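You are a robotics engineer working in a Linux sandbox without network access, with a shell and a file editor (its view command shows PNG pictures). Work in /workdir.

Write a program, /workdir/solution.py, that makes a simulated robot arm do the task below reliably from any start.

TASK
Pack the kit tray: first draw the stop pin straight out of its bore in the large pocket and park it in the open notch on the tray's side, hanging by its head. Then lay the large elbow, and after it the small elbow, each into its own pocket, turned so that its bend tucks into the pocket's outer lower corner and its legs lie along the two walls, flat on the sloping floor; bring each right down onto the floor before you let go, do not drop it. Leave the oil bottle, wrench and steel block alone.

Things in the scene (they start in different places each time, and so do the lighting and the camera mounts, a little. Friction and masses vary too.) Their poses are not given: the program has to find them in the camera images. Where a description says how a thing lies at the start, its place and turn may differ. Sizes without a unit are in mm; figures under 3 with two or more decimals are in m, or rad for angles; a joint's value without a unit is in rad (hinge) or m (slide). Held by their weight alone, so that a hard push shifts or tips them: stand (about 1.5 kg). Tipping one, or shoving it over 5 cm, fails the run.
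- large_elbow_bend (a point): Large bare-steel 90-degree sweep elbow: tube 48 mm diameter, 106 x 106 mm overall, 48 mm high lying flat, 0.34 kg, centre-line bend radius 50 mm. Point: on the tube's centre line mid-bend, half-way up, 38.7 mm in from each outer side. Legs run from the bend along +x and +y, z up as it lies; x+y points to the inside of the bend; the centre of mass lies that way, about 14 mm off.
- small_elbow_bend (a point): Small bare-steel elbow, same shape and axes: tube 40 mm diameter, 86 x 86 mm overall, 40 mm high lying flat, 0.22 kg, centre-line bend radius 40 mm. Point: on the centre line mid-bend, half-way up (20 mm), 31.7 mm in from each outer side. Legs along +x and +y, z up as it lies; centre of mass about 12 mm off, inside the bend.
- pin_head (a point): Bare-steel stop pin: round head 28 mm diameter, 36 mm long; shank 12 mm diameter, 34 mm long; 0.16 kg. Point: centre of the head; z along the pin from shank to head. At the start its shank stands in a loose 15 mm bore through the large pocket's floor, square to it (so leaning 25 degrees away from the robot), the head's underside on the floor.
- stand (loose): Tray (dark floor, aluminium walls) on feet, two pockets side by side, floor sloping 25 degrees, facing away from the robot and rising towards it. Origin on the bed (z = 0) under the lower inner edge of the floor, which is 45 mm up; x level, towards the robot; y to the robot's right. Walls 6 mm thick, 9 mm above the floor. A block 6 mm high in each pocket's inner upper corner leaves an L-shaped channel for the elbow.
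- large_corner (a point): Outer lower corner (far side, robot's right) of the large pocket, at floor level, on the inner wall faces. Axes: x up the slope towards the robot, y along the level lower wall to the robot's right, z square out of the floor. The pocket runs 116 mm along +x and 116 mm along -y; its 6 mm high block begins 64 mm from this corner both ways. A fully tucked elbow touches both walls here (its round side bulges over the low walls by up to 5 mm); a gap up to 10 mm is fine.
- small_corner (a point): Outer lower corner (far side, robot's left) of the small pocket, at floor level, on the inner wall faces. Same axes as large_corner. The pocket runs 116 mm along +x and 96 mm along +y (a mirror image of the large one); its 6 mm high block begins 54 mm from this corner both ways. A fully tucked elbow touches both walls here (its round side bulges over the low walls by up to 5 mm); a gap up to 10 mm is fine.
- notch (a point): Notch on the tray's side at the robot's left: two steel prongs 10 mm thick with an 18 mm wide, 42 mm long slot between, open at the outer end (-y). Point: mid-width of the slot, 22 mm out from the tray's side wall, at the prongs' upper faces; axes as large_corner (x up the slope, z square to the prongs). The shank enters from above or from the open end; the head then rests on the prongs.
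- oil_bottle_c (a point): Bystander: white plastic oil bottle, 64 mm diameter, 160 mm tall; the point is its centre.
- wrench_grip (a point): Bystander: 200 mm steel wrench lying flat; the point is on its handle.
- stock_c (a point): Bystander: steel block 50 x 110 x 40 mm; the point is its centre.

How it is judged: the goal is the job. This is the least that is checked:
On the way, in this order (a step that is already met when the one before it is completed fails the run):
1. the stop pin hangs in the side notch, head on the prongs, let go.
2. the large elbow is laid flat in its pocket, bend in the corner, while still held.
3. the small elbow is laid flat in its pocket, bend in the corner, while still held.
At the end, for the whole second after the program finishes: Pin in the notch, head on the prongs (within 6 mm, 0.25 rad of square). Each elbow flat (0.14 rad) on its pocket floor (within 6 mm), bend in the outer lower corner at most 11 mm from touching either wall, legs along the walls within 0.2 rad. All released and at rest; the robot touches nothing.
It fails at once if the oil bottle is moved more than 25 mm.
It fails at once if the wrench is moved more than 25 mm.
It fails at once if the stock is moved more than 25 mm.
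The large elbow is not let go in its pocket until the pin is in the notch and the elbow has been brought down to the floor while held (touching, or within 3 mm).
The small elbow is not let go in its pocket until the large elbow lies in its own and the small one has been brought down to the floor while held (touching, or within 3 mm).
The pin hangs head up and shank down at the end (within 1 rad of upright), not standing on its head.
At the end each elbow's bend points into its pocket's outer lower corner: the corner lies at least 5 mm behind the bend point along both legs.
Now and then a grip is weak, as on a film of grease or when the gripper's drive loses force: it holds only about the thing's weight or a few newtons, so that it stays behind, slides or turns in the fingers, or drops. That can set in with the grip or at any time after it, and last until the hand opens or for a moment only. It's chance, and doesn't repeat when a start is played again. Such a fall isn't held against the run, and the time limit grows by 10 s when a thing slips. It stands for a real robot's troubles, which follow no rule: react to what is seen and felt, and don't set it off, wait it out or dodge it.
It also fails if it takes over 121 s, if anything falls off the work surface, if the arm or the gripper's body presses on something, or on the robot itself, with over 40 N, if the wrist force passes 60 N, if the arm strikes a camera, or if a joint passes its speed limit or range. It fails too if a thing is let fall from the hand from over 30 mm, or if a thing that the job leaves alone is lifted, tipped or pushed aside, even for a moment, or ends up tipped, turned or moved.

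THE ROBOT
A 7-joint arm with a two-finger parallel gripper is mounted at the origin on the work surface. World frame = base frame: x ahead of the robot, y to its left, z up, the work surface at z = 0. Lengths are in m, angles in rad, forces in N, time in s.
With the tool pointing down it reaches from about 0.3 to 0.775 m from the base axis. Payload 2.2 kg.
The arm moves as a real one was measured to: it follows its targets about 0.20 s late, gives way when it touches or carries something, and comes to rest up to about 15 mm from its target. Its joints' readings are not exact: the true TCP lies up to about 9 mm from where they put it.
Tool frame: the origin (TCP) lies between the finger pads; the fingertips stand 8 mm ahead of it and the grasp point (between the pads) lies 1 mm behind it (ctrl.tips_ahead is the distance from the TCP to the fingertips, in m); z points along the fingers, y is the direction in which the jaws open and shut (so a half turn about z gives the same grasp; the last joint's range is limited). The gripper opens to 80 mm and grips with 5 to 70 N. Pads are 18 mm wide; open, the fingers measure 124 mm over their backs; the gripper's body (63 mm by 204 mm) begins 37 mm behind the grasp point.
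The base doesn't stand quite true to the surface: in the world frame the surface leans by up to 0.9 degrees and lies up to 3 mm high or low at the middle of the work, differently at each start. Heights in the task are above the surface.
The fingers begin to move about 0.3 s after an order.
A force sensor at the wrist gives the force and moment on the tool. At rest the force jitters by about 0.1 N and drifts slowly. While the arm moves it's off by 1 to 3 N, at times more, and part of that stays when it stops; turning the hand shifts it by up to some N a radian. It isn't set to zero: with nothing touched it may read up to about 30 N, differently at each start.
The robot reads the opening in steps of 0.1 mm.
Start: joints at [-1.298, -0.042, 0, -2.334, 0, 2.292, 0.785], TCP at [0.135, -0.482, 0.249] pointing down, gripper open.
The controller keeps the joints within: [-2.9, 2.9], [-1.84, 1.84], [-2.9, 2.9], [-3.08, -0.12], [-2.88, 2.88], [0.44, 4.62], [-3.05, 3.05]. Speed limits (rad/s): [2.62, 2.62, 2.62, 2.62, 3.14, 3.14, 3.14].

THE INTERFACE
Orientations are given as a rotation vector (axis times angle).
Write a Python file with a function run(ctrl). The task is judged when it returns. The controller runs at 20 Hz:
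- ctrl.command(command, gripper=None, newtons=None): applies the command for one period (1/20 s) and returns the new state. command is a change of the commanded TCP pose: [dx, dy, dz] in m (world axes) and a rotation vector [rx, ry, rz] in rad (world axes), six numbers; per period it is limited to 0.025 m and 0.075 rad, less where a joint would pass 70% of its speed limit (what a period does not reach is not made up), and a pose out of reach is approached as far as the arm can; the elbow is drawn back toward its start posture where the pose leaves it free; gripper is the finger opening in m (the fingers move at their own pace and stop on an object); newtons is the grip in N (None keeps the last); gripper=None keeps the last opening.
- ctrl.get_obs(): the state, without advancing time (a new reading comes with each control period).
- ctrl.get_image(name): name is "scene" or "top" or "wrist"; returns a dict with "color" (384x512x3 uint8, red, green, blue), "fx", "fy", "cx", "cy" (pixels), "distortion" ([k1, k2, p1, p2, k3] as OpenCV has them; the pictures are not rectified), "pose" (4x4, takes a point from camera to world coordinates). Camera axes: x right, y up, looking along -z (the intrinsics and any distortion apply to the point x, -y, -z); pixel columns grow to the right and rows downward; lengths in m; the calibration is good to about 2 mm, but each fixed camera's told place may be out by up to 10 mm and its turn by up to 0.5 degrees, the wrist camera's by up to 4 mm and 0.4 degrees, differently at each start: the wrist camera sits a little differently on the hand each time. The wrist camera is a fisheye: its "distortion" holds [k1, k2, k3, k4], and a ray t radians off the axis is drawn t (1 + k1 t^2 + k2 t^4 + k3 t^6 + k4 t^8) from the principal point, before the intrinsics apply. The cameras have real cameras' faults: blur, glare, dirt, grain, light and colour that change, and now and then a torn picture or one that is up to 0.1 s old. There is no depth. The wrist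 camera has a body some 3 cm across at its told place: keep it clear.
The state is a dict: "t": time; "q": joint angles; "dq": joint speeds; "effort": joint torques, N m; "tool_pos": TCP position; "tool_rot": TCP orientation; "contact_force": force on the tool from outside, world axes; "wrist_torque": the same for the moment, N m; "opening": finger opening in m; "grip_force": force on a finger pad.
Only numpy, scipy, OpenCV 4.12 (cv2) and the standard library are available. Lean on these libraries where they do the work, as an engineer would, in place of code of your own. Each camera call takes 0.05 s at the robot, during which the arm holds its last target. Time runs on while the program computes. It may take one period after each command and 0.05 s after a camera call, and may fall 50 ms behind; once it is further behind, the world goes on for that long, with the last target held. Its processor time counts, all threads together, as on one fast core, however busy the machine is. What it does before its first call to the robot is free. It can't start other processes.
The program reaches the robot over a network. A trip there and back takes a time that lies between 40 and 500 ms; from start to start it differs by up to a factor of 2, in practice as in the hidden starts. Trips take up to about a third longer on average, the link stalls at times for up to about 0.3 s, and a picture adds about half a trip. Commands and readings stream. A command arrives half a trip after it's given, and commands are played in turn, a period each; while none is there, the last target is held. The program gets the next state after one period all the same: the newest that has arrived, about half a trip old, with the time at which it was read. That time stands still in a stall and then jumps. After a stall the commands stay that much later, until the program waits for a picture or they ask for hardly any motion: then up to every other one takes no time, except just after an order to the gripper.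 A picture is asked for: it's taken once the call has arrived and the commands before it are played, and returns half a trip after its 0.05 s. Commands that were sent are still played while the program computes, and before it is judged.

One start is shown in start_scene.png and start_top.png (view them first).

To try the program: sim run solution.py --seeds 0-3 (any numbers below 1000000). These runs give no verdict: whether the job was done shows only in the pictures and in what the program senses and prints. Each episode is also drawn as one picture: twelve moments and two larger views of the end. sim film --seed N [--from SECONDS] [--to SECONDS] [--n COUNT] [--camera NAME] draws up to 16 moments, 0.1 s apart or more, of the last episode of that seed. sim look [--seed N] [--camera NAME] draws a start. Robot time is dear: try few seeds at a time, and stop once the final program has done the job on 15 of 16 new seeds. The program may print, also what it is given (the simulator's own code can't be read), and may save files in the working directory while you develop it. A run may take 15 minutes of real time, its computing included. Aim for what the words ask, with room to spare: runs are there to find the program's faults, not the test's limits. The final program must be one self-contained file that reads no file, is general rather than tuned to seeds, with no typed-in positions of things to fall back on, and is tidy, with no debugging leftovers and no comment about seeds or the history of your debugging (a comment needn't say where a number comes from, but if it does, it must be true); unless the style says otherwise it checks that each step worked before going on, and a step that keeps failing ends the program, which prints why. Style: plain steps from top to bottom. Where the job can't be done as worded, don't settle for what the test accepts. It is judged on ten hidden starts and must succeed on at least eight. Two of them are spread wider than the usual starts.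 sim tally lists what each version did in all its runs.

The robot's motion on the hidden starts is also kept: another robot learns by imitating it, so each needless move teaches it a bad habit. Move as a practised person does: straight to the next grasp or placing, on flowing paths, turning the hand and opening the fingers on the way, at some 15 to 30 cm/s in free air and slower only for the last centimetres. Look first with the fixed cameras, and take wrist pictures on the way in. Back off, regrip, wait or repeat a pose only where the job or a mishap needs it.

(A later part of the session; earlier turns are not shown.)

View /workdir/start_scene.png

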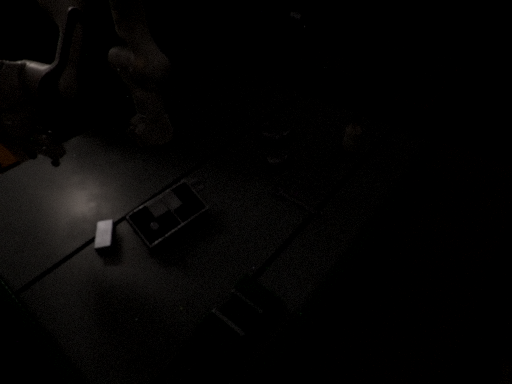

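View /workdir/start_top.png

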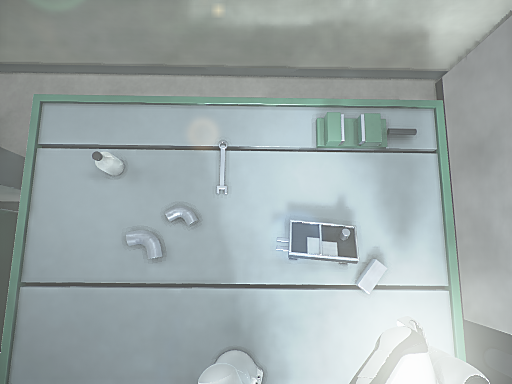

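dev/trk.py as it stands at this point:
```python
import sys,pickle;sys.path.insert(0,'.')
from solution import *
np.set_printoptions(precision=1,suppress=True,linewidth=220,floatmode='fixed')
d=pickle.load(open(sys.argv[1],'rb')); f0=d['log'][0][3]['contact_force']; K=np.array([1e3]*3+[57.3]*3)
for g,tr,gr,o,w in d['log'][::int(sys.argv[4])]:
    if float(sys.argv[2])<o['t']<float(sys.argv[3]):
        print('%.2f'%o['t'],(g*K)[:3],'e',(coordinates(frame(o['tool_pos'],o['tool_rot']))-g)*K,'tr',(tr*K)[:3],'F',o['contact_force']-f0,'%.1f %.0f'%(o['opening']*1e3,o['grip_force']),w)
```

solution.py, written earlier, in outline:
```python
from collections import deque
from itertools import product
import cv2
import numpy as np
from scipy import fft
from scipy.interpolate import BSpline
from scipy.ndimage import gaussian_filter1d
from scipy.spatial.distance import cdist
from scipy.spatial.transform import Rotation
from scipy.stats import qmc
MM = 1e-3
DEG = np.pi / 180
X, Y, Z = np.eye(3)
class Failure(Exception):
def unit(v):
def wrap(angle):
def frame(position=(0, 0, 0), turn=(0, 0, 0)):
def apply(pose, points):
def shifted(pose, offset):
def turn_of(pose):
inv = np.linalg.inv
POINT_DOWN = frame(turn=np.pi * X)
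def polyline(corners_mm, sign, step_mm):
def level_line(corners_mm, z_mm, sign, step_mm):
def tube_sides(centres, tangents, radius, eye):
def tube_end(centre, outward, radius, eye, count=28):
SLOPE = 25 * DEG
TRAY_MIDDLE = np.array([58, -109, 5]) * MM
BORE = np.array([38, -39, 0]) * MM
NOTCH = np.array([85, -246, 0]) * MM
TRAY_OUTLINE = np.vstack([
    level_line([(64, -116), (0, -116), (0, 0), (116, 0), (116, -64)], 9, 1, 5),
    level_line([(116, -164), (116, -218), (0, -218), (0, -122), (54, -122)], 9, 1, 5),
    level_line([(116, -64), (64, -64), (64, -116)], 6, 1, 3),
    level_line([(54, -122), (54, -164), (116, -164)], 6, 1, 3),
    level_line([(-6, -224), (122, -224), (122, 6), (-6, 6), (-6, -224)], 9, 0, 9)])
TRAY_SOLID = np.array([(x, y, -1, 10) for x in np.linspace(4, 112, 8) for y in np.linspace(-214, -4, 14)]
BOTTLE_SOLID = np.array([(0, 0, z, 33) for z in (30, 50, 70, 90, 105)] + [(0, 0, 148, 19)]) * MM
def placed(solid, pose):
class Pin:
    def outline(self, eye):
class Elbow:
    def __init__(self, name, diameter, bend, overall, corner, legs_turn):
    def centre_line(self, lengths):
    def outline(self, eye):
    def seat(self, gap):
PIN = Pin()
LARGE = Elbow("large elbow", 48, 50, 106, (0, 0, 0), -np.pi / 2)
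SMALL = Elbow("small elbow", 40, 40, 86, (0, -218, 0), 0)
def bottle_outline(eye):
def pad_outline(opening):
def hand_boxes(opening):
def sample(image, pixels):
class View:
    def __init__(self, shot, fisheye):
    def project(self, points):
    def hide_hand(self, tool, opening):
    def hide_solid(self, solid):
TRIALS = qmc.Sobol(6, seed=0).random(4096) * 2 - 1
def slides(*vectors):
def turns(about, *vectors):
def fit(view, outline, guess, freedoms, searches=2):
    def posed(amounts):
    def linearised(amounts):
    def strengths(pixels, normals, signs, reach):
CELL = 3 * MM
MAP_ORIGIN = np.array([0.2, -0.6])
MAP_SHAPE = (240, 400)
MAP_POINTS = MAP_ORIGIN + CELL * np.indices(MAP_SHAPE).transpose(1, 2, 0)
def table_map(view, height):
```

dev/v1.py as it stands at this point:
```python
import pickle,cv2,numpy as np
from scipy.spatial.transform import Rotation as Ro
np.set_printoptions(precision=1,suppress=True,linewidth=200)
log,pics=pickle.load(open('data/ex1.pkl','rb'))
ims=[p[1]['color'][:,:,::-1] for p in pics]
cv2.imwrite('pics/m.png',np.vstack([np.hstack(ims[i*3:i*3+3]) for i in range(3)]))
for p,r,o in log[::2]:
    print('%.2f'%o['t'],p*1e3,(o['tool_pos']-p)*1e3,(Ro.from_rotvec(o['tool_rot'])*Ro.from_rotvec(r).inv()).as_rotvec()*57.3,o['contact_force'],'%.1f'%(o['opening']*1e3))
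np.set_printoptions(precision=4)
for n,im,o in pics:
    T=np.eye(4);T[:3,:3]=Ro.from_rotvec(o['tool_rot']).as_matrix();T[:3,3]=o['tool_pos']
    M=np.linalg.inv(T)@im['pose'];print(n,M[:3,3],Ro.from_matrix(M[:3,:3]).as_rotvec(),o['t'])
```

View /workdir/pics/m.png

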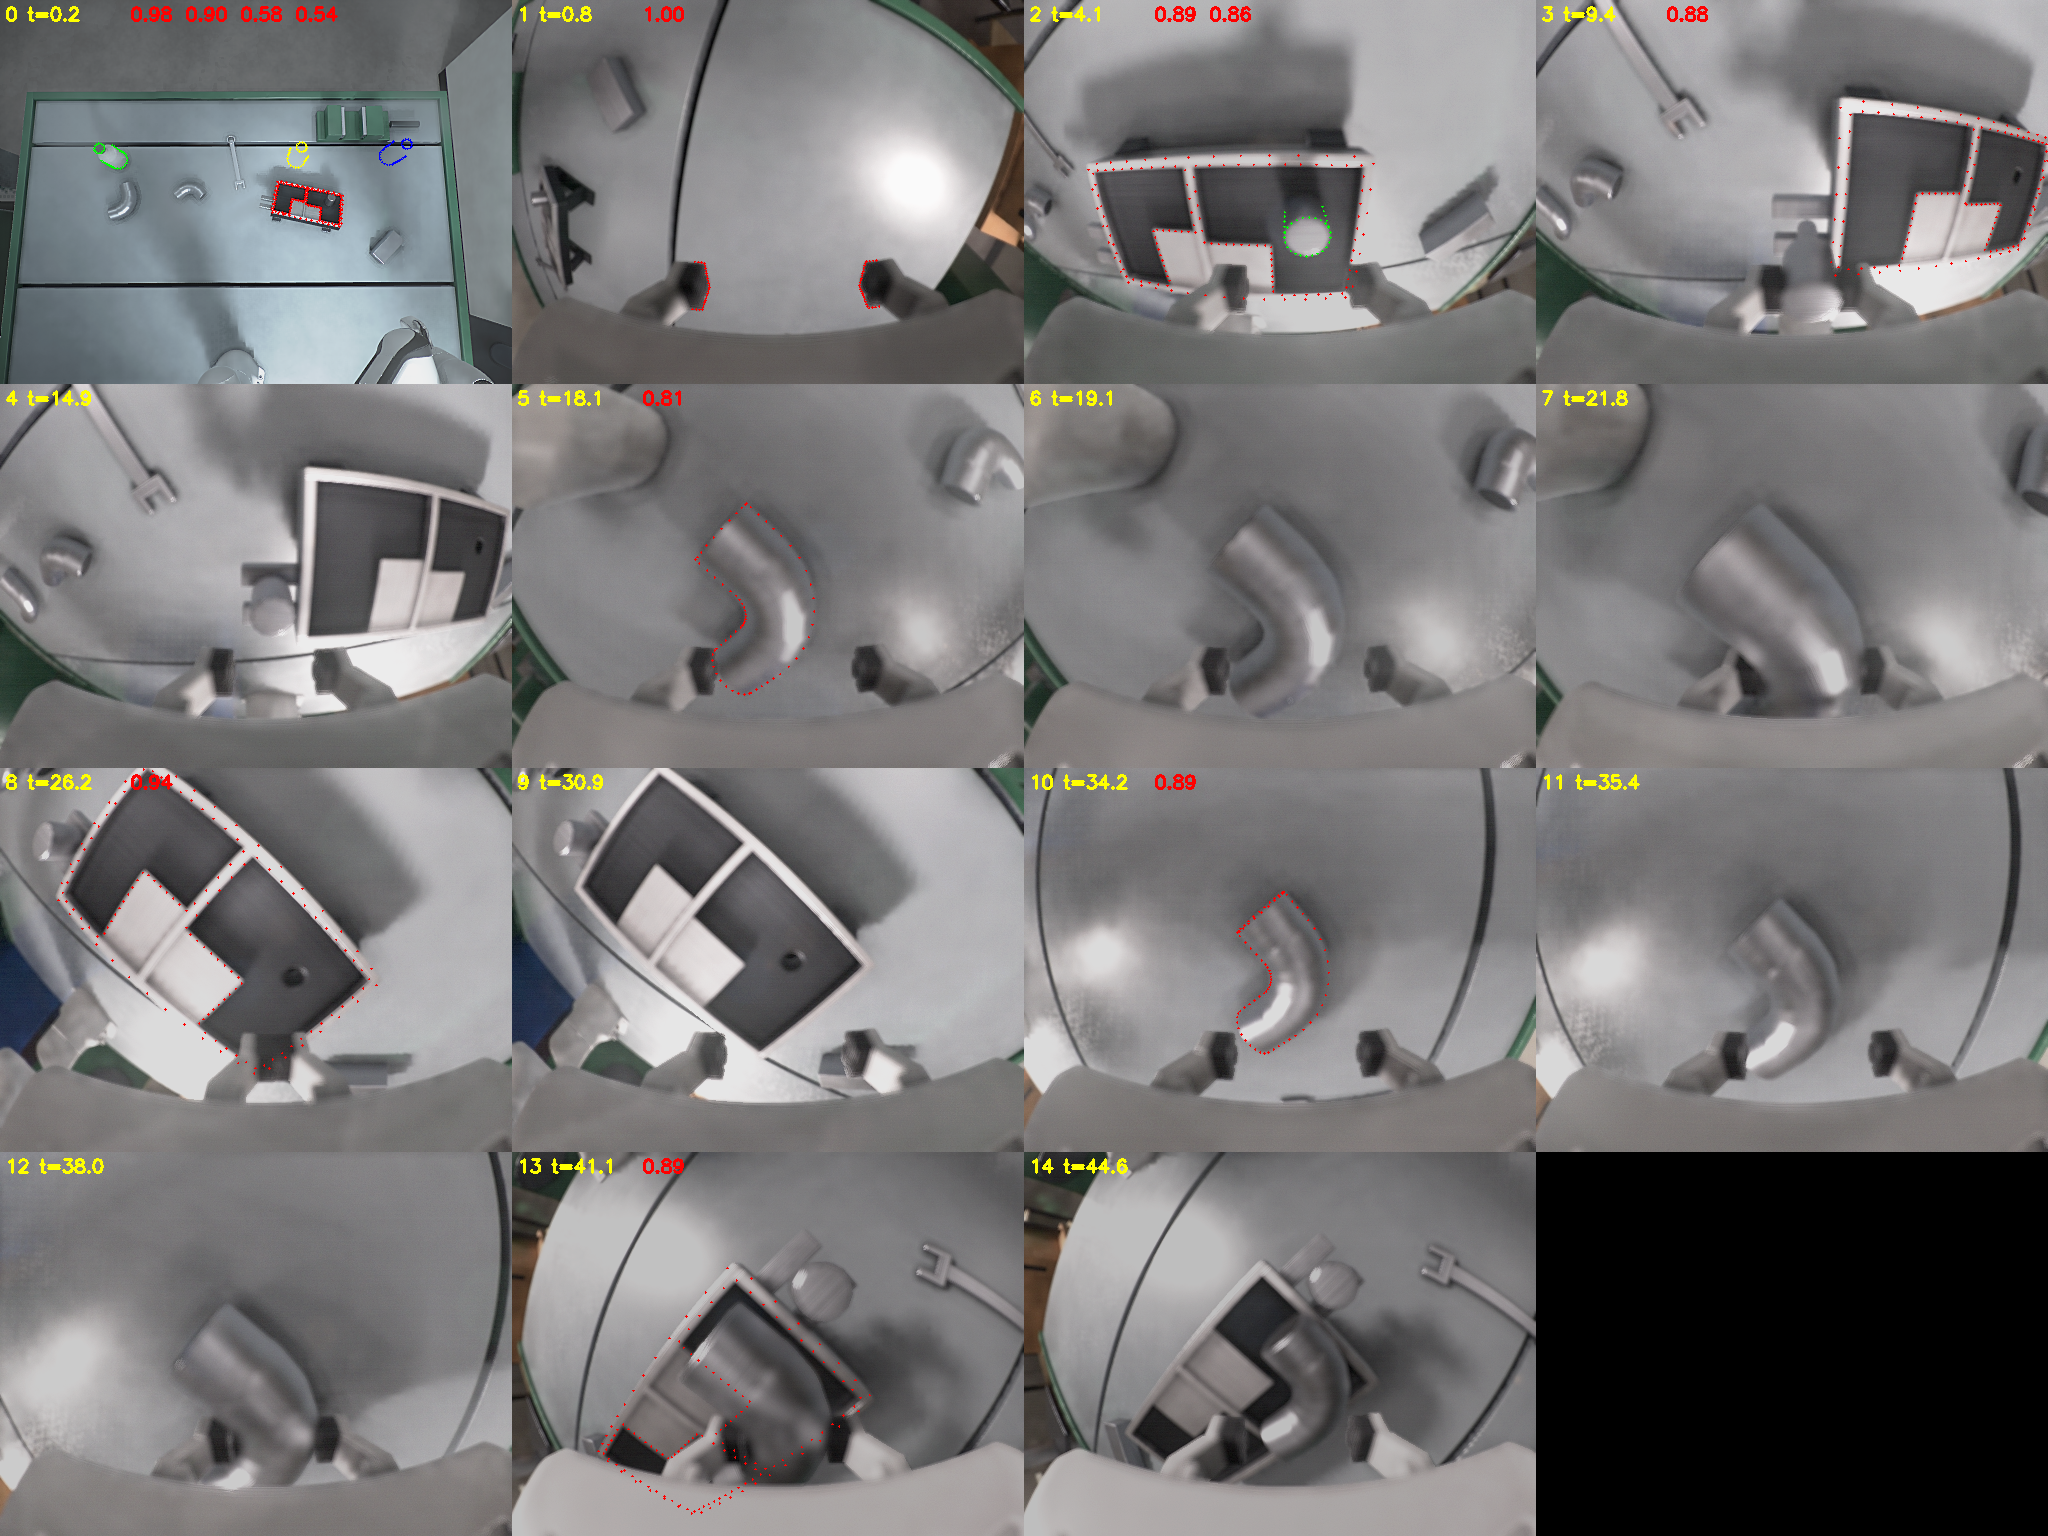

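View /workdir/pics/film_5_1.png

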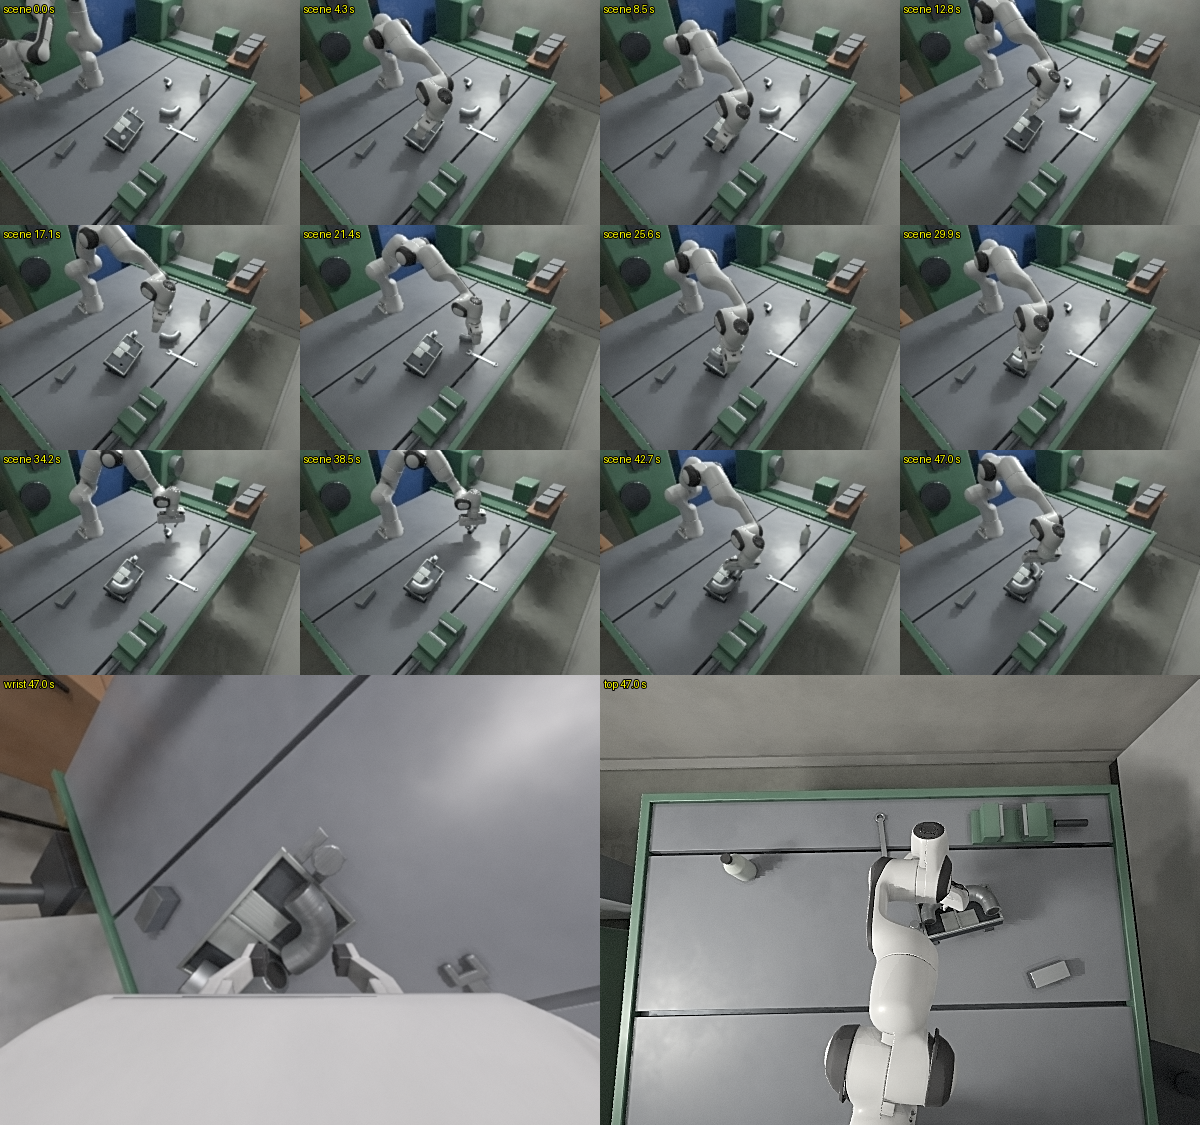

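```bash
cd /workdir; python3 dev/trk.py data/ra_48823.pkl 20.3 25 2; cat > dev/dyn.py <<'E'
import sys,pickle;sys.path.insert(0,'.')
from solution import *
DH=[(0,.333,0),(0,0,-90),(0,.316,90),(.0825,0,90),(-.0825,.384,-90),(0,0,90),(.088,0,90)]
def fk(q):
    T=np.eye(4);ax=[]
    for (a,d,al),t in zip(DH,q):
        T=T@frame((a,0,0),al*DEG*X)@frame(d*Z,t*Z);ax.append(T)
    T=T@frame(.2104*Z,-np.pi/4*Z)
    return T,np.array([np.r_[np.cross(A[:3,2],T[:3,3]-A[:3,3]),A[:3,2]] for A in ax]).T
def plot(series,t,f,H=230,W=1900):
    rows=[]
    for name,ys in series:
        im=np.full((H,W,3),255,np.uint8); lo=min(np.percentile(y,1) for y in ys);hi=max(np.percentile(y,99) for y in ys)
        y0=int(H-5-(0-lo)/(hi-lo)*(H-10)); cv2.line(im,(0,y0),(W,y0),(180,180,180))
        for y,c in zip(ys,[(255,0,0),(0,0,255),(0,160,0),(0,0,0)]): cv2.polylines(im,[np.int32(np.c_[(t-t[0])/(t[-1]-t[0])*W,H-5-(y-lo)/(hi-lo)*(H-10)])],False,c,1,cv2.LINE_AA)
        cv2.putText(im,'%s %.3g..%.3g'%(name,lo,hi),(5,15),0,.5,(0,0,0));rows.append(im)
    cv2.imwrite(f,np.vstack(rows))
if __name__=='__main__':
  np.set_printoptions(precision=4,suppress=True,linewidth=200)
  d=pickle.load(open(sys.argv[1],'rb'));L=d['log']
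  print([ (fk(o['q'])[0][:3,3]-o['tool_pos'])*1e3 for *_,o,w in L[::200]])
  t=np.array([l[3]['t'] for l in L]);Q=np.array([l[3]['q'] for l in L]);V=np.array([l[3]['dq'] for l in L])
  C=np.array([l[0]+l[1] for l in L]); 
  # command time: own clock = reading time + one trip
  trip=float(sys.argv[2]); E=[];Js=[]
  for k in range(len(L)):
      c=np.array([np.interp(t[k]-trip,t,C[:,j]) for j in range(6)]);T,J=fk(Q[k]);P=pose_at(c)
      E.append(np.linalg.pinv(J)@np.r_[P[:3,3]-T[:3,3],turn_of(P@inv(T))])
  E=np.array(E)
  plot([('j%d'%(j+1),[np.clip(E[:,j]-.17*V[:,j],-.04,.04),np.clip(V[:,j]*.1,-.02,.02)]) for j in range(7)],t,'pics/m.png')
E
python3 dev/dyn.py data/ra_79067.pkl 0.27; sim film --seed 0 --from 21.5 --to 25 --n 12 --camera wrist
```

View /workdir/pics/m.png

```text
20.32 [567.6 379.0  36.2] e [-0.8 -1.6  0.2 -0.3 -0.1  0.2] tr [3.0 2.8 0.9] F [-1.4 -0.1 -0.2] 70.1 0 wait<settle
20.43 [567.6 379.0  36.2] e [-0.7 -1.6  0.3 -0.3 -0.2  0.2] tr [3.0 2.8 0.9] F [-1.5 -0.3 -0.3] 70.1 0 wait<close
20.52 [567.6 379.0  36.2] e [-0.6 -1.5  0.3 -0.3 -0.2  0.2] tr [3.0 2.8 0.9] F [-1.3 -0.3 -0.1] 70.1 0 wait<close
20.62 [567.6 379.0  36.2] e [-0.5 -1.5  0.3 -0.3 -0.2  0.2] tr [3.0 2.8 0.9] F [-1.3 -0.1 -0.3] 70.1 0 wait<close
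20.73 [567.6 379.0  36.2] e [-0.5 -1.5  0.3 -0.4 -0.2  0.2] tr [3.0 2.8 0.9] F [-1.4 -0.1 -0.3] 70.1 0 wait<close
20.82 [567.6 379.0  36.2] e [-0.5 -1.5  0.3 -0.4 -0.3  0.2] tr [3.0 2.8 0.9] F [-1.4 -0.3 -0.1] 69.7 0 wait<close
20.93 [567.6 379.0  36.2] e [-0.5 -1.5  0.3 -0.4 -0.3  0.2] tr [3.0 2.8 0.9] F [-1.5 -0.2 -0.3] 62.4 0 wait<close
21.02 [567.6 379.0  36.2] e [-0.4 -1.5  0.3 -0.4 -0.3  0.2] tr [3.0 2.8 0.9] F [-0.2  1.7 -0.9] 52.7 1 wait<close
21.12 [567.6 379.0  36.2] e [-0.2 -1.4  0.4 -0.4 -0.4  0.2] tr [3.0 2.8 0.9] F [-1.3 -0.0 -0.8] 48.2 56 wait<close
21.23 [567.6 379.0  36.2] e [-0.3 -1.4  0.4 -0.5 -0.4  0.2] tr [3.0 3.1 0.9] F [-1.1 -0.1 -0.5] 48.2 56 wait<look
21.32 [567.6 379.0  36.2] e [-0.3 -1.3  0.4 -0.5 -0.4  0.3] tr [3.1 3.4 0.8] F [-1.7 -0.4 -0.3] 48.1 48 wait<look
21.43 [567.6 379.0  36.2] e [-0.3 -1.3  0.4 -0.5 -0.4  0.3] tr [3.1 3.6 0.7] F [-1.7  0.1 -0.0] 48.1 48 wait<look
21.85 [567.6 379.0  40.0] e [-0.3 -1.3 -3.4 -0.5 -0.4  0.3] tr [3.2 3.9 0.8] F [-1.7  0.0  0.0] 48.1 48 move<run
21.95 [567.6 379.0  48.7] e [ -0.3  -1.3 -12.1  -0.5  -0.4   0.3] tr [3.3 4.1 0.8] F [-1.8  0.0 -0.0] 48.1 48 move<run
22.05 [567.6 379.0  62.5] e [ -0.3  -1.3 -25.9  -0.5  -0.4   0.3] tr [3.3 4.3 0.7] F [-1.8  0.1  0.1] 48.1 48 move<run
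22.15 [567.6 379.0  81.2] e [ -0.2  -1.2 -44.6  -0.5  -0.4   0.3] tr [3.3 4.5 0.8] F [-2.3 -0.1 -1.1] 48.1 48 move<run
22.25 [567.6 379.0 105.0] e [ -0.0  -1.1 -68.0  -0.5  -0.5   0.3] tr [3.3 4.6 0.8] F [-2.1 -0.2 -4.0] 48.1 48 move<run
22.35 [567.6 379.0 132.7] e [  1.2  -0.3 -92.5  -0.3  -0.7   0.3] tr [3.2 4.4 0.7] F [-2.1  0.7 -4.9] 48.1 48 move<run
22.45 [567.6 371.5 158.1] e [   3.8    8.7 -106.9   -0.2   -1.3   -0.4] tr [2.8 4.0 0.6] F [-8.1 -5.1 21.4] 44.0 50 move<run
22.55 [567.7 347.9 170.5] e [  8.0  34.5 -93.2  -0.1  -2.6  -2.3] tr [2.6 3.6 0.6] F [-1.9 -0.3 -1.5] 23.9 0 move<run
22.65 [567.7 322.2 177.7] e [  9.7  60.8 -72.5  -0.3  -3.5  -4.5] tr [2.3 3.2 0.5] F [-2.9  0.0  0.4] 5.3 0 move<run
22.75 [567.8 296.1 182.6] e [ 10.1  85.8 -49.3  -0.6  -4.3  -6.7] tr [2.1 2.9 0.5] F [-2.6  1.3  1.5] 0.7 0 move<run
22.85 [567.8 269.8 186.2] e [ 10.9 103.8 -29.4  -0.9  -4.9  -8.0] tr [1.9 2.6 0.4] F [-0.5  2.5  0.3] 0.4 0 move<run
22.95 [567.8 243.4 189.0] e [ 12.7 109.9 -18.0  -1.2  -5.1  -8.6] tr [1.7 2.4 0.4] F [-3.7  2.4  0.9] 0.4 0 move<run
23.05 [567.9 217.0 191.1] e [ 15.4 107.6 -13.9  -1.4  -5.0  -8.9] tr [1.5 2.2 0.3] F [-3.6 -0.6  2.5] 0.4 0 move<run
23.15 [567.9 190.5 192.8] e [ 17.5 102.7 -13.3  -1.5  -4.8  -9.2] tr [1.4 1.9 0.3] F [-1.9  0.6  0.8] 0.4 0 move<run
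23.25 [568.0 164.0 194.0] e [ 18.0  99.2 -13.5  -1.6  -4.6  -9.3] tr [1.3 1.8 0.3] F [-1.7 -0.9  0.5] 0.4 0 move<run
23.35 [568.0 137.4 195.0] e [ 17.2  97.8 -13.0  -1.7  -4.4  -9.3] tr [1.1 1.6 0.3] F [-1.3  0.2 -0.0] 0.4 0 move<run
23.45 [568.1 110.9 195.7] e [ 16.0  97.5 -11.8  -1.8  -4.2  -9.2] tr [1.0 1.4 0.2] F [-2.9 -0.3  0.5] 0.4 0 move<run
23.55 [568.1  84.4 196.2] e [ 14.6  97.4 -10.3  -1.9  -4.1  -9.1] tr [0.9 1.3 0.2] F [-0.6  0.4 -0.2] 0.4 0 move<run
23.65 [568.2  57.9 196.4] e [13.4 96.8 -8.9 -2.0 -4.1 -9.1] tr [0.8 1.2 0.2] F [-3.0 -0.6 -1.1] 0.4 0 move<run
23.75 [568.2  31.3 196.5] e [12.3 96.0 -7.7 -2.1 -4.0 -9.1] tr [0.8 1.0 0.2] F [-2.8  0.2  1.0] 0.4 0 move<run
23.85 [568.2   4.8 196.5] e [11.3 95.1 -6.8 -2.1 -3.9 -9.0] tr [0.7 0.9 0.2] F [-0.9  0.6  1.2] 0.4 0 move<run
23.95 [568.3 -21.7 196.2] e [10.2 94.4 -5.9 -2.2 -3.9 -9.0] tr [0.6 0.9 0.1] F [ 0.4 -1.7 -0.3] 0.4 0 move<run
24.05 [568.3 -48.3 195.8] e [ 8.9 94.0 -5.2 -2.2 -3.8 -9.0] tr [0.6 0.8 0.1] F [-3.4  1.0 -0.5] 0.4 0 move<run
24.15 [568.4 -74.8 195.1] e [ 6.5 93.9 -4.9 -2.1 -3.7 -9.1] tr [0.5 0.7 0.1] F [-2.6 -0.0  0.9] 0.4 0 move<run
24.25 [ 568.4 -101.3  194.1] e [ 3.0 94.1 -4.4 -1.9 -3.7 -9.1] tr [0.4 0.6 0.1] F [-0.6 -0.4  0.5] 0.4 0 move<run
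24.35 [ 568.5 -127.8  192.7] e [-0.6 94.9 -2.0 -1.6 -3.8 -9.2] tr [0.4 0.6 0.1] F [-2.7 -1.2  1.9] 0.4 0 move<run
24.45 [ 568.5 -154.3  191.0] e [-3.5 96.2  2.2 -1.2 -3.9 -9.3] tr [0.4 0.5 0.1] F [-3.9 -2.0  1.1] 0.4 0 move<run
24.55 [ 568.6 -180.7  188.8] e [-5.3 97.7  6.5 -0.9 -4.2 -9.4] tr [0.3 0.5 0.1] F [-1.9 -1.3  1.5] 0.4 0 move<run
24.65 [ 568.6 -207.1  185.9] e [-6.3 99.4  9.9 -0.5 -4.4 -9.5] tr [0.3 0.4 0.1] F [-3.2 -0.6  0.6] 0.4 0 move<run
24.75 [ 568.7 -233.4  182.1] e [ -6.8 100.7  12.7  -0.1  -4.5  -9.5] tr [0.3 0.4 0.1] F [-3.4 -1.9 -0.3] 0.4 0 move<run
24.85 [ 568.7 -257.2  177.6] e [-7.3 99.0 15.3  0.0 -4.5 -9.3] tr [0.2 0.3 0.1] F [-1.2 -1.1 -0.6] 0.4 0 move<run
24.95 [ 568.7 -277.6  172.4] e [-7.6 93.8 18.0  0.1 -4.3 -8.8] tr [0.2 0.3 0.0] F [-2.1 -0.8 -0.0] 0.4 0 move<run
[array([-0.0001,  0.0005,  0.8   ]), array([0.3308, 0.0797, 0.724 ]), array([0.1112, 0.0317, 0.7916]), array([-0.0013,  0.0069,  0.8   ])]
picture: /workdir/pics/part_0_0.png
```

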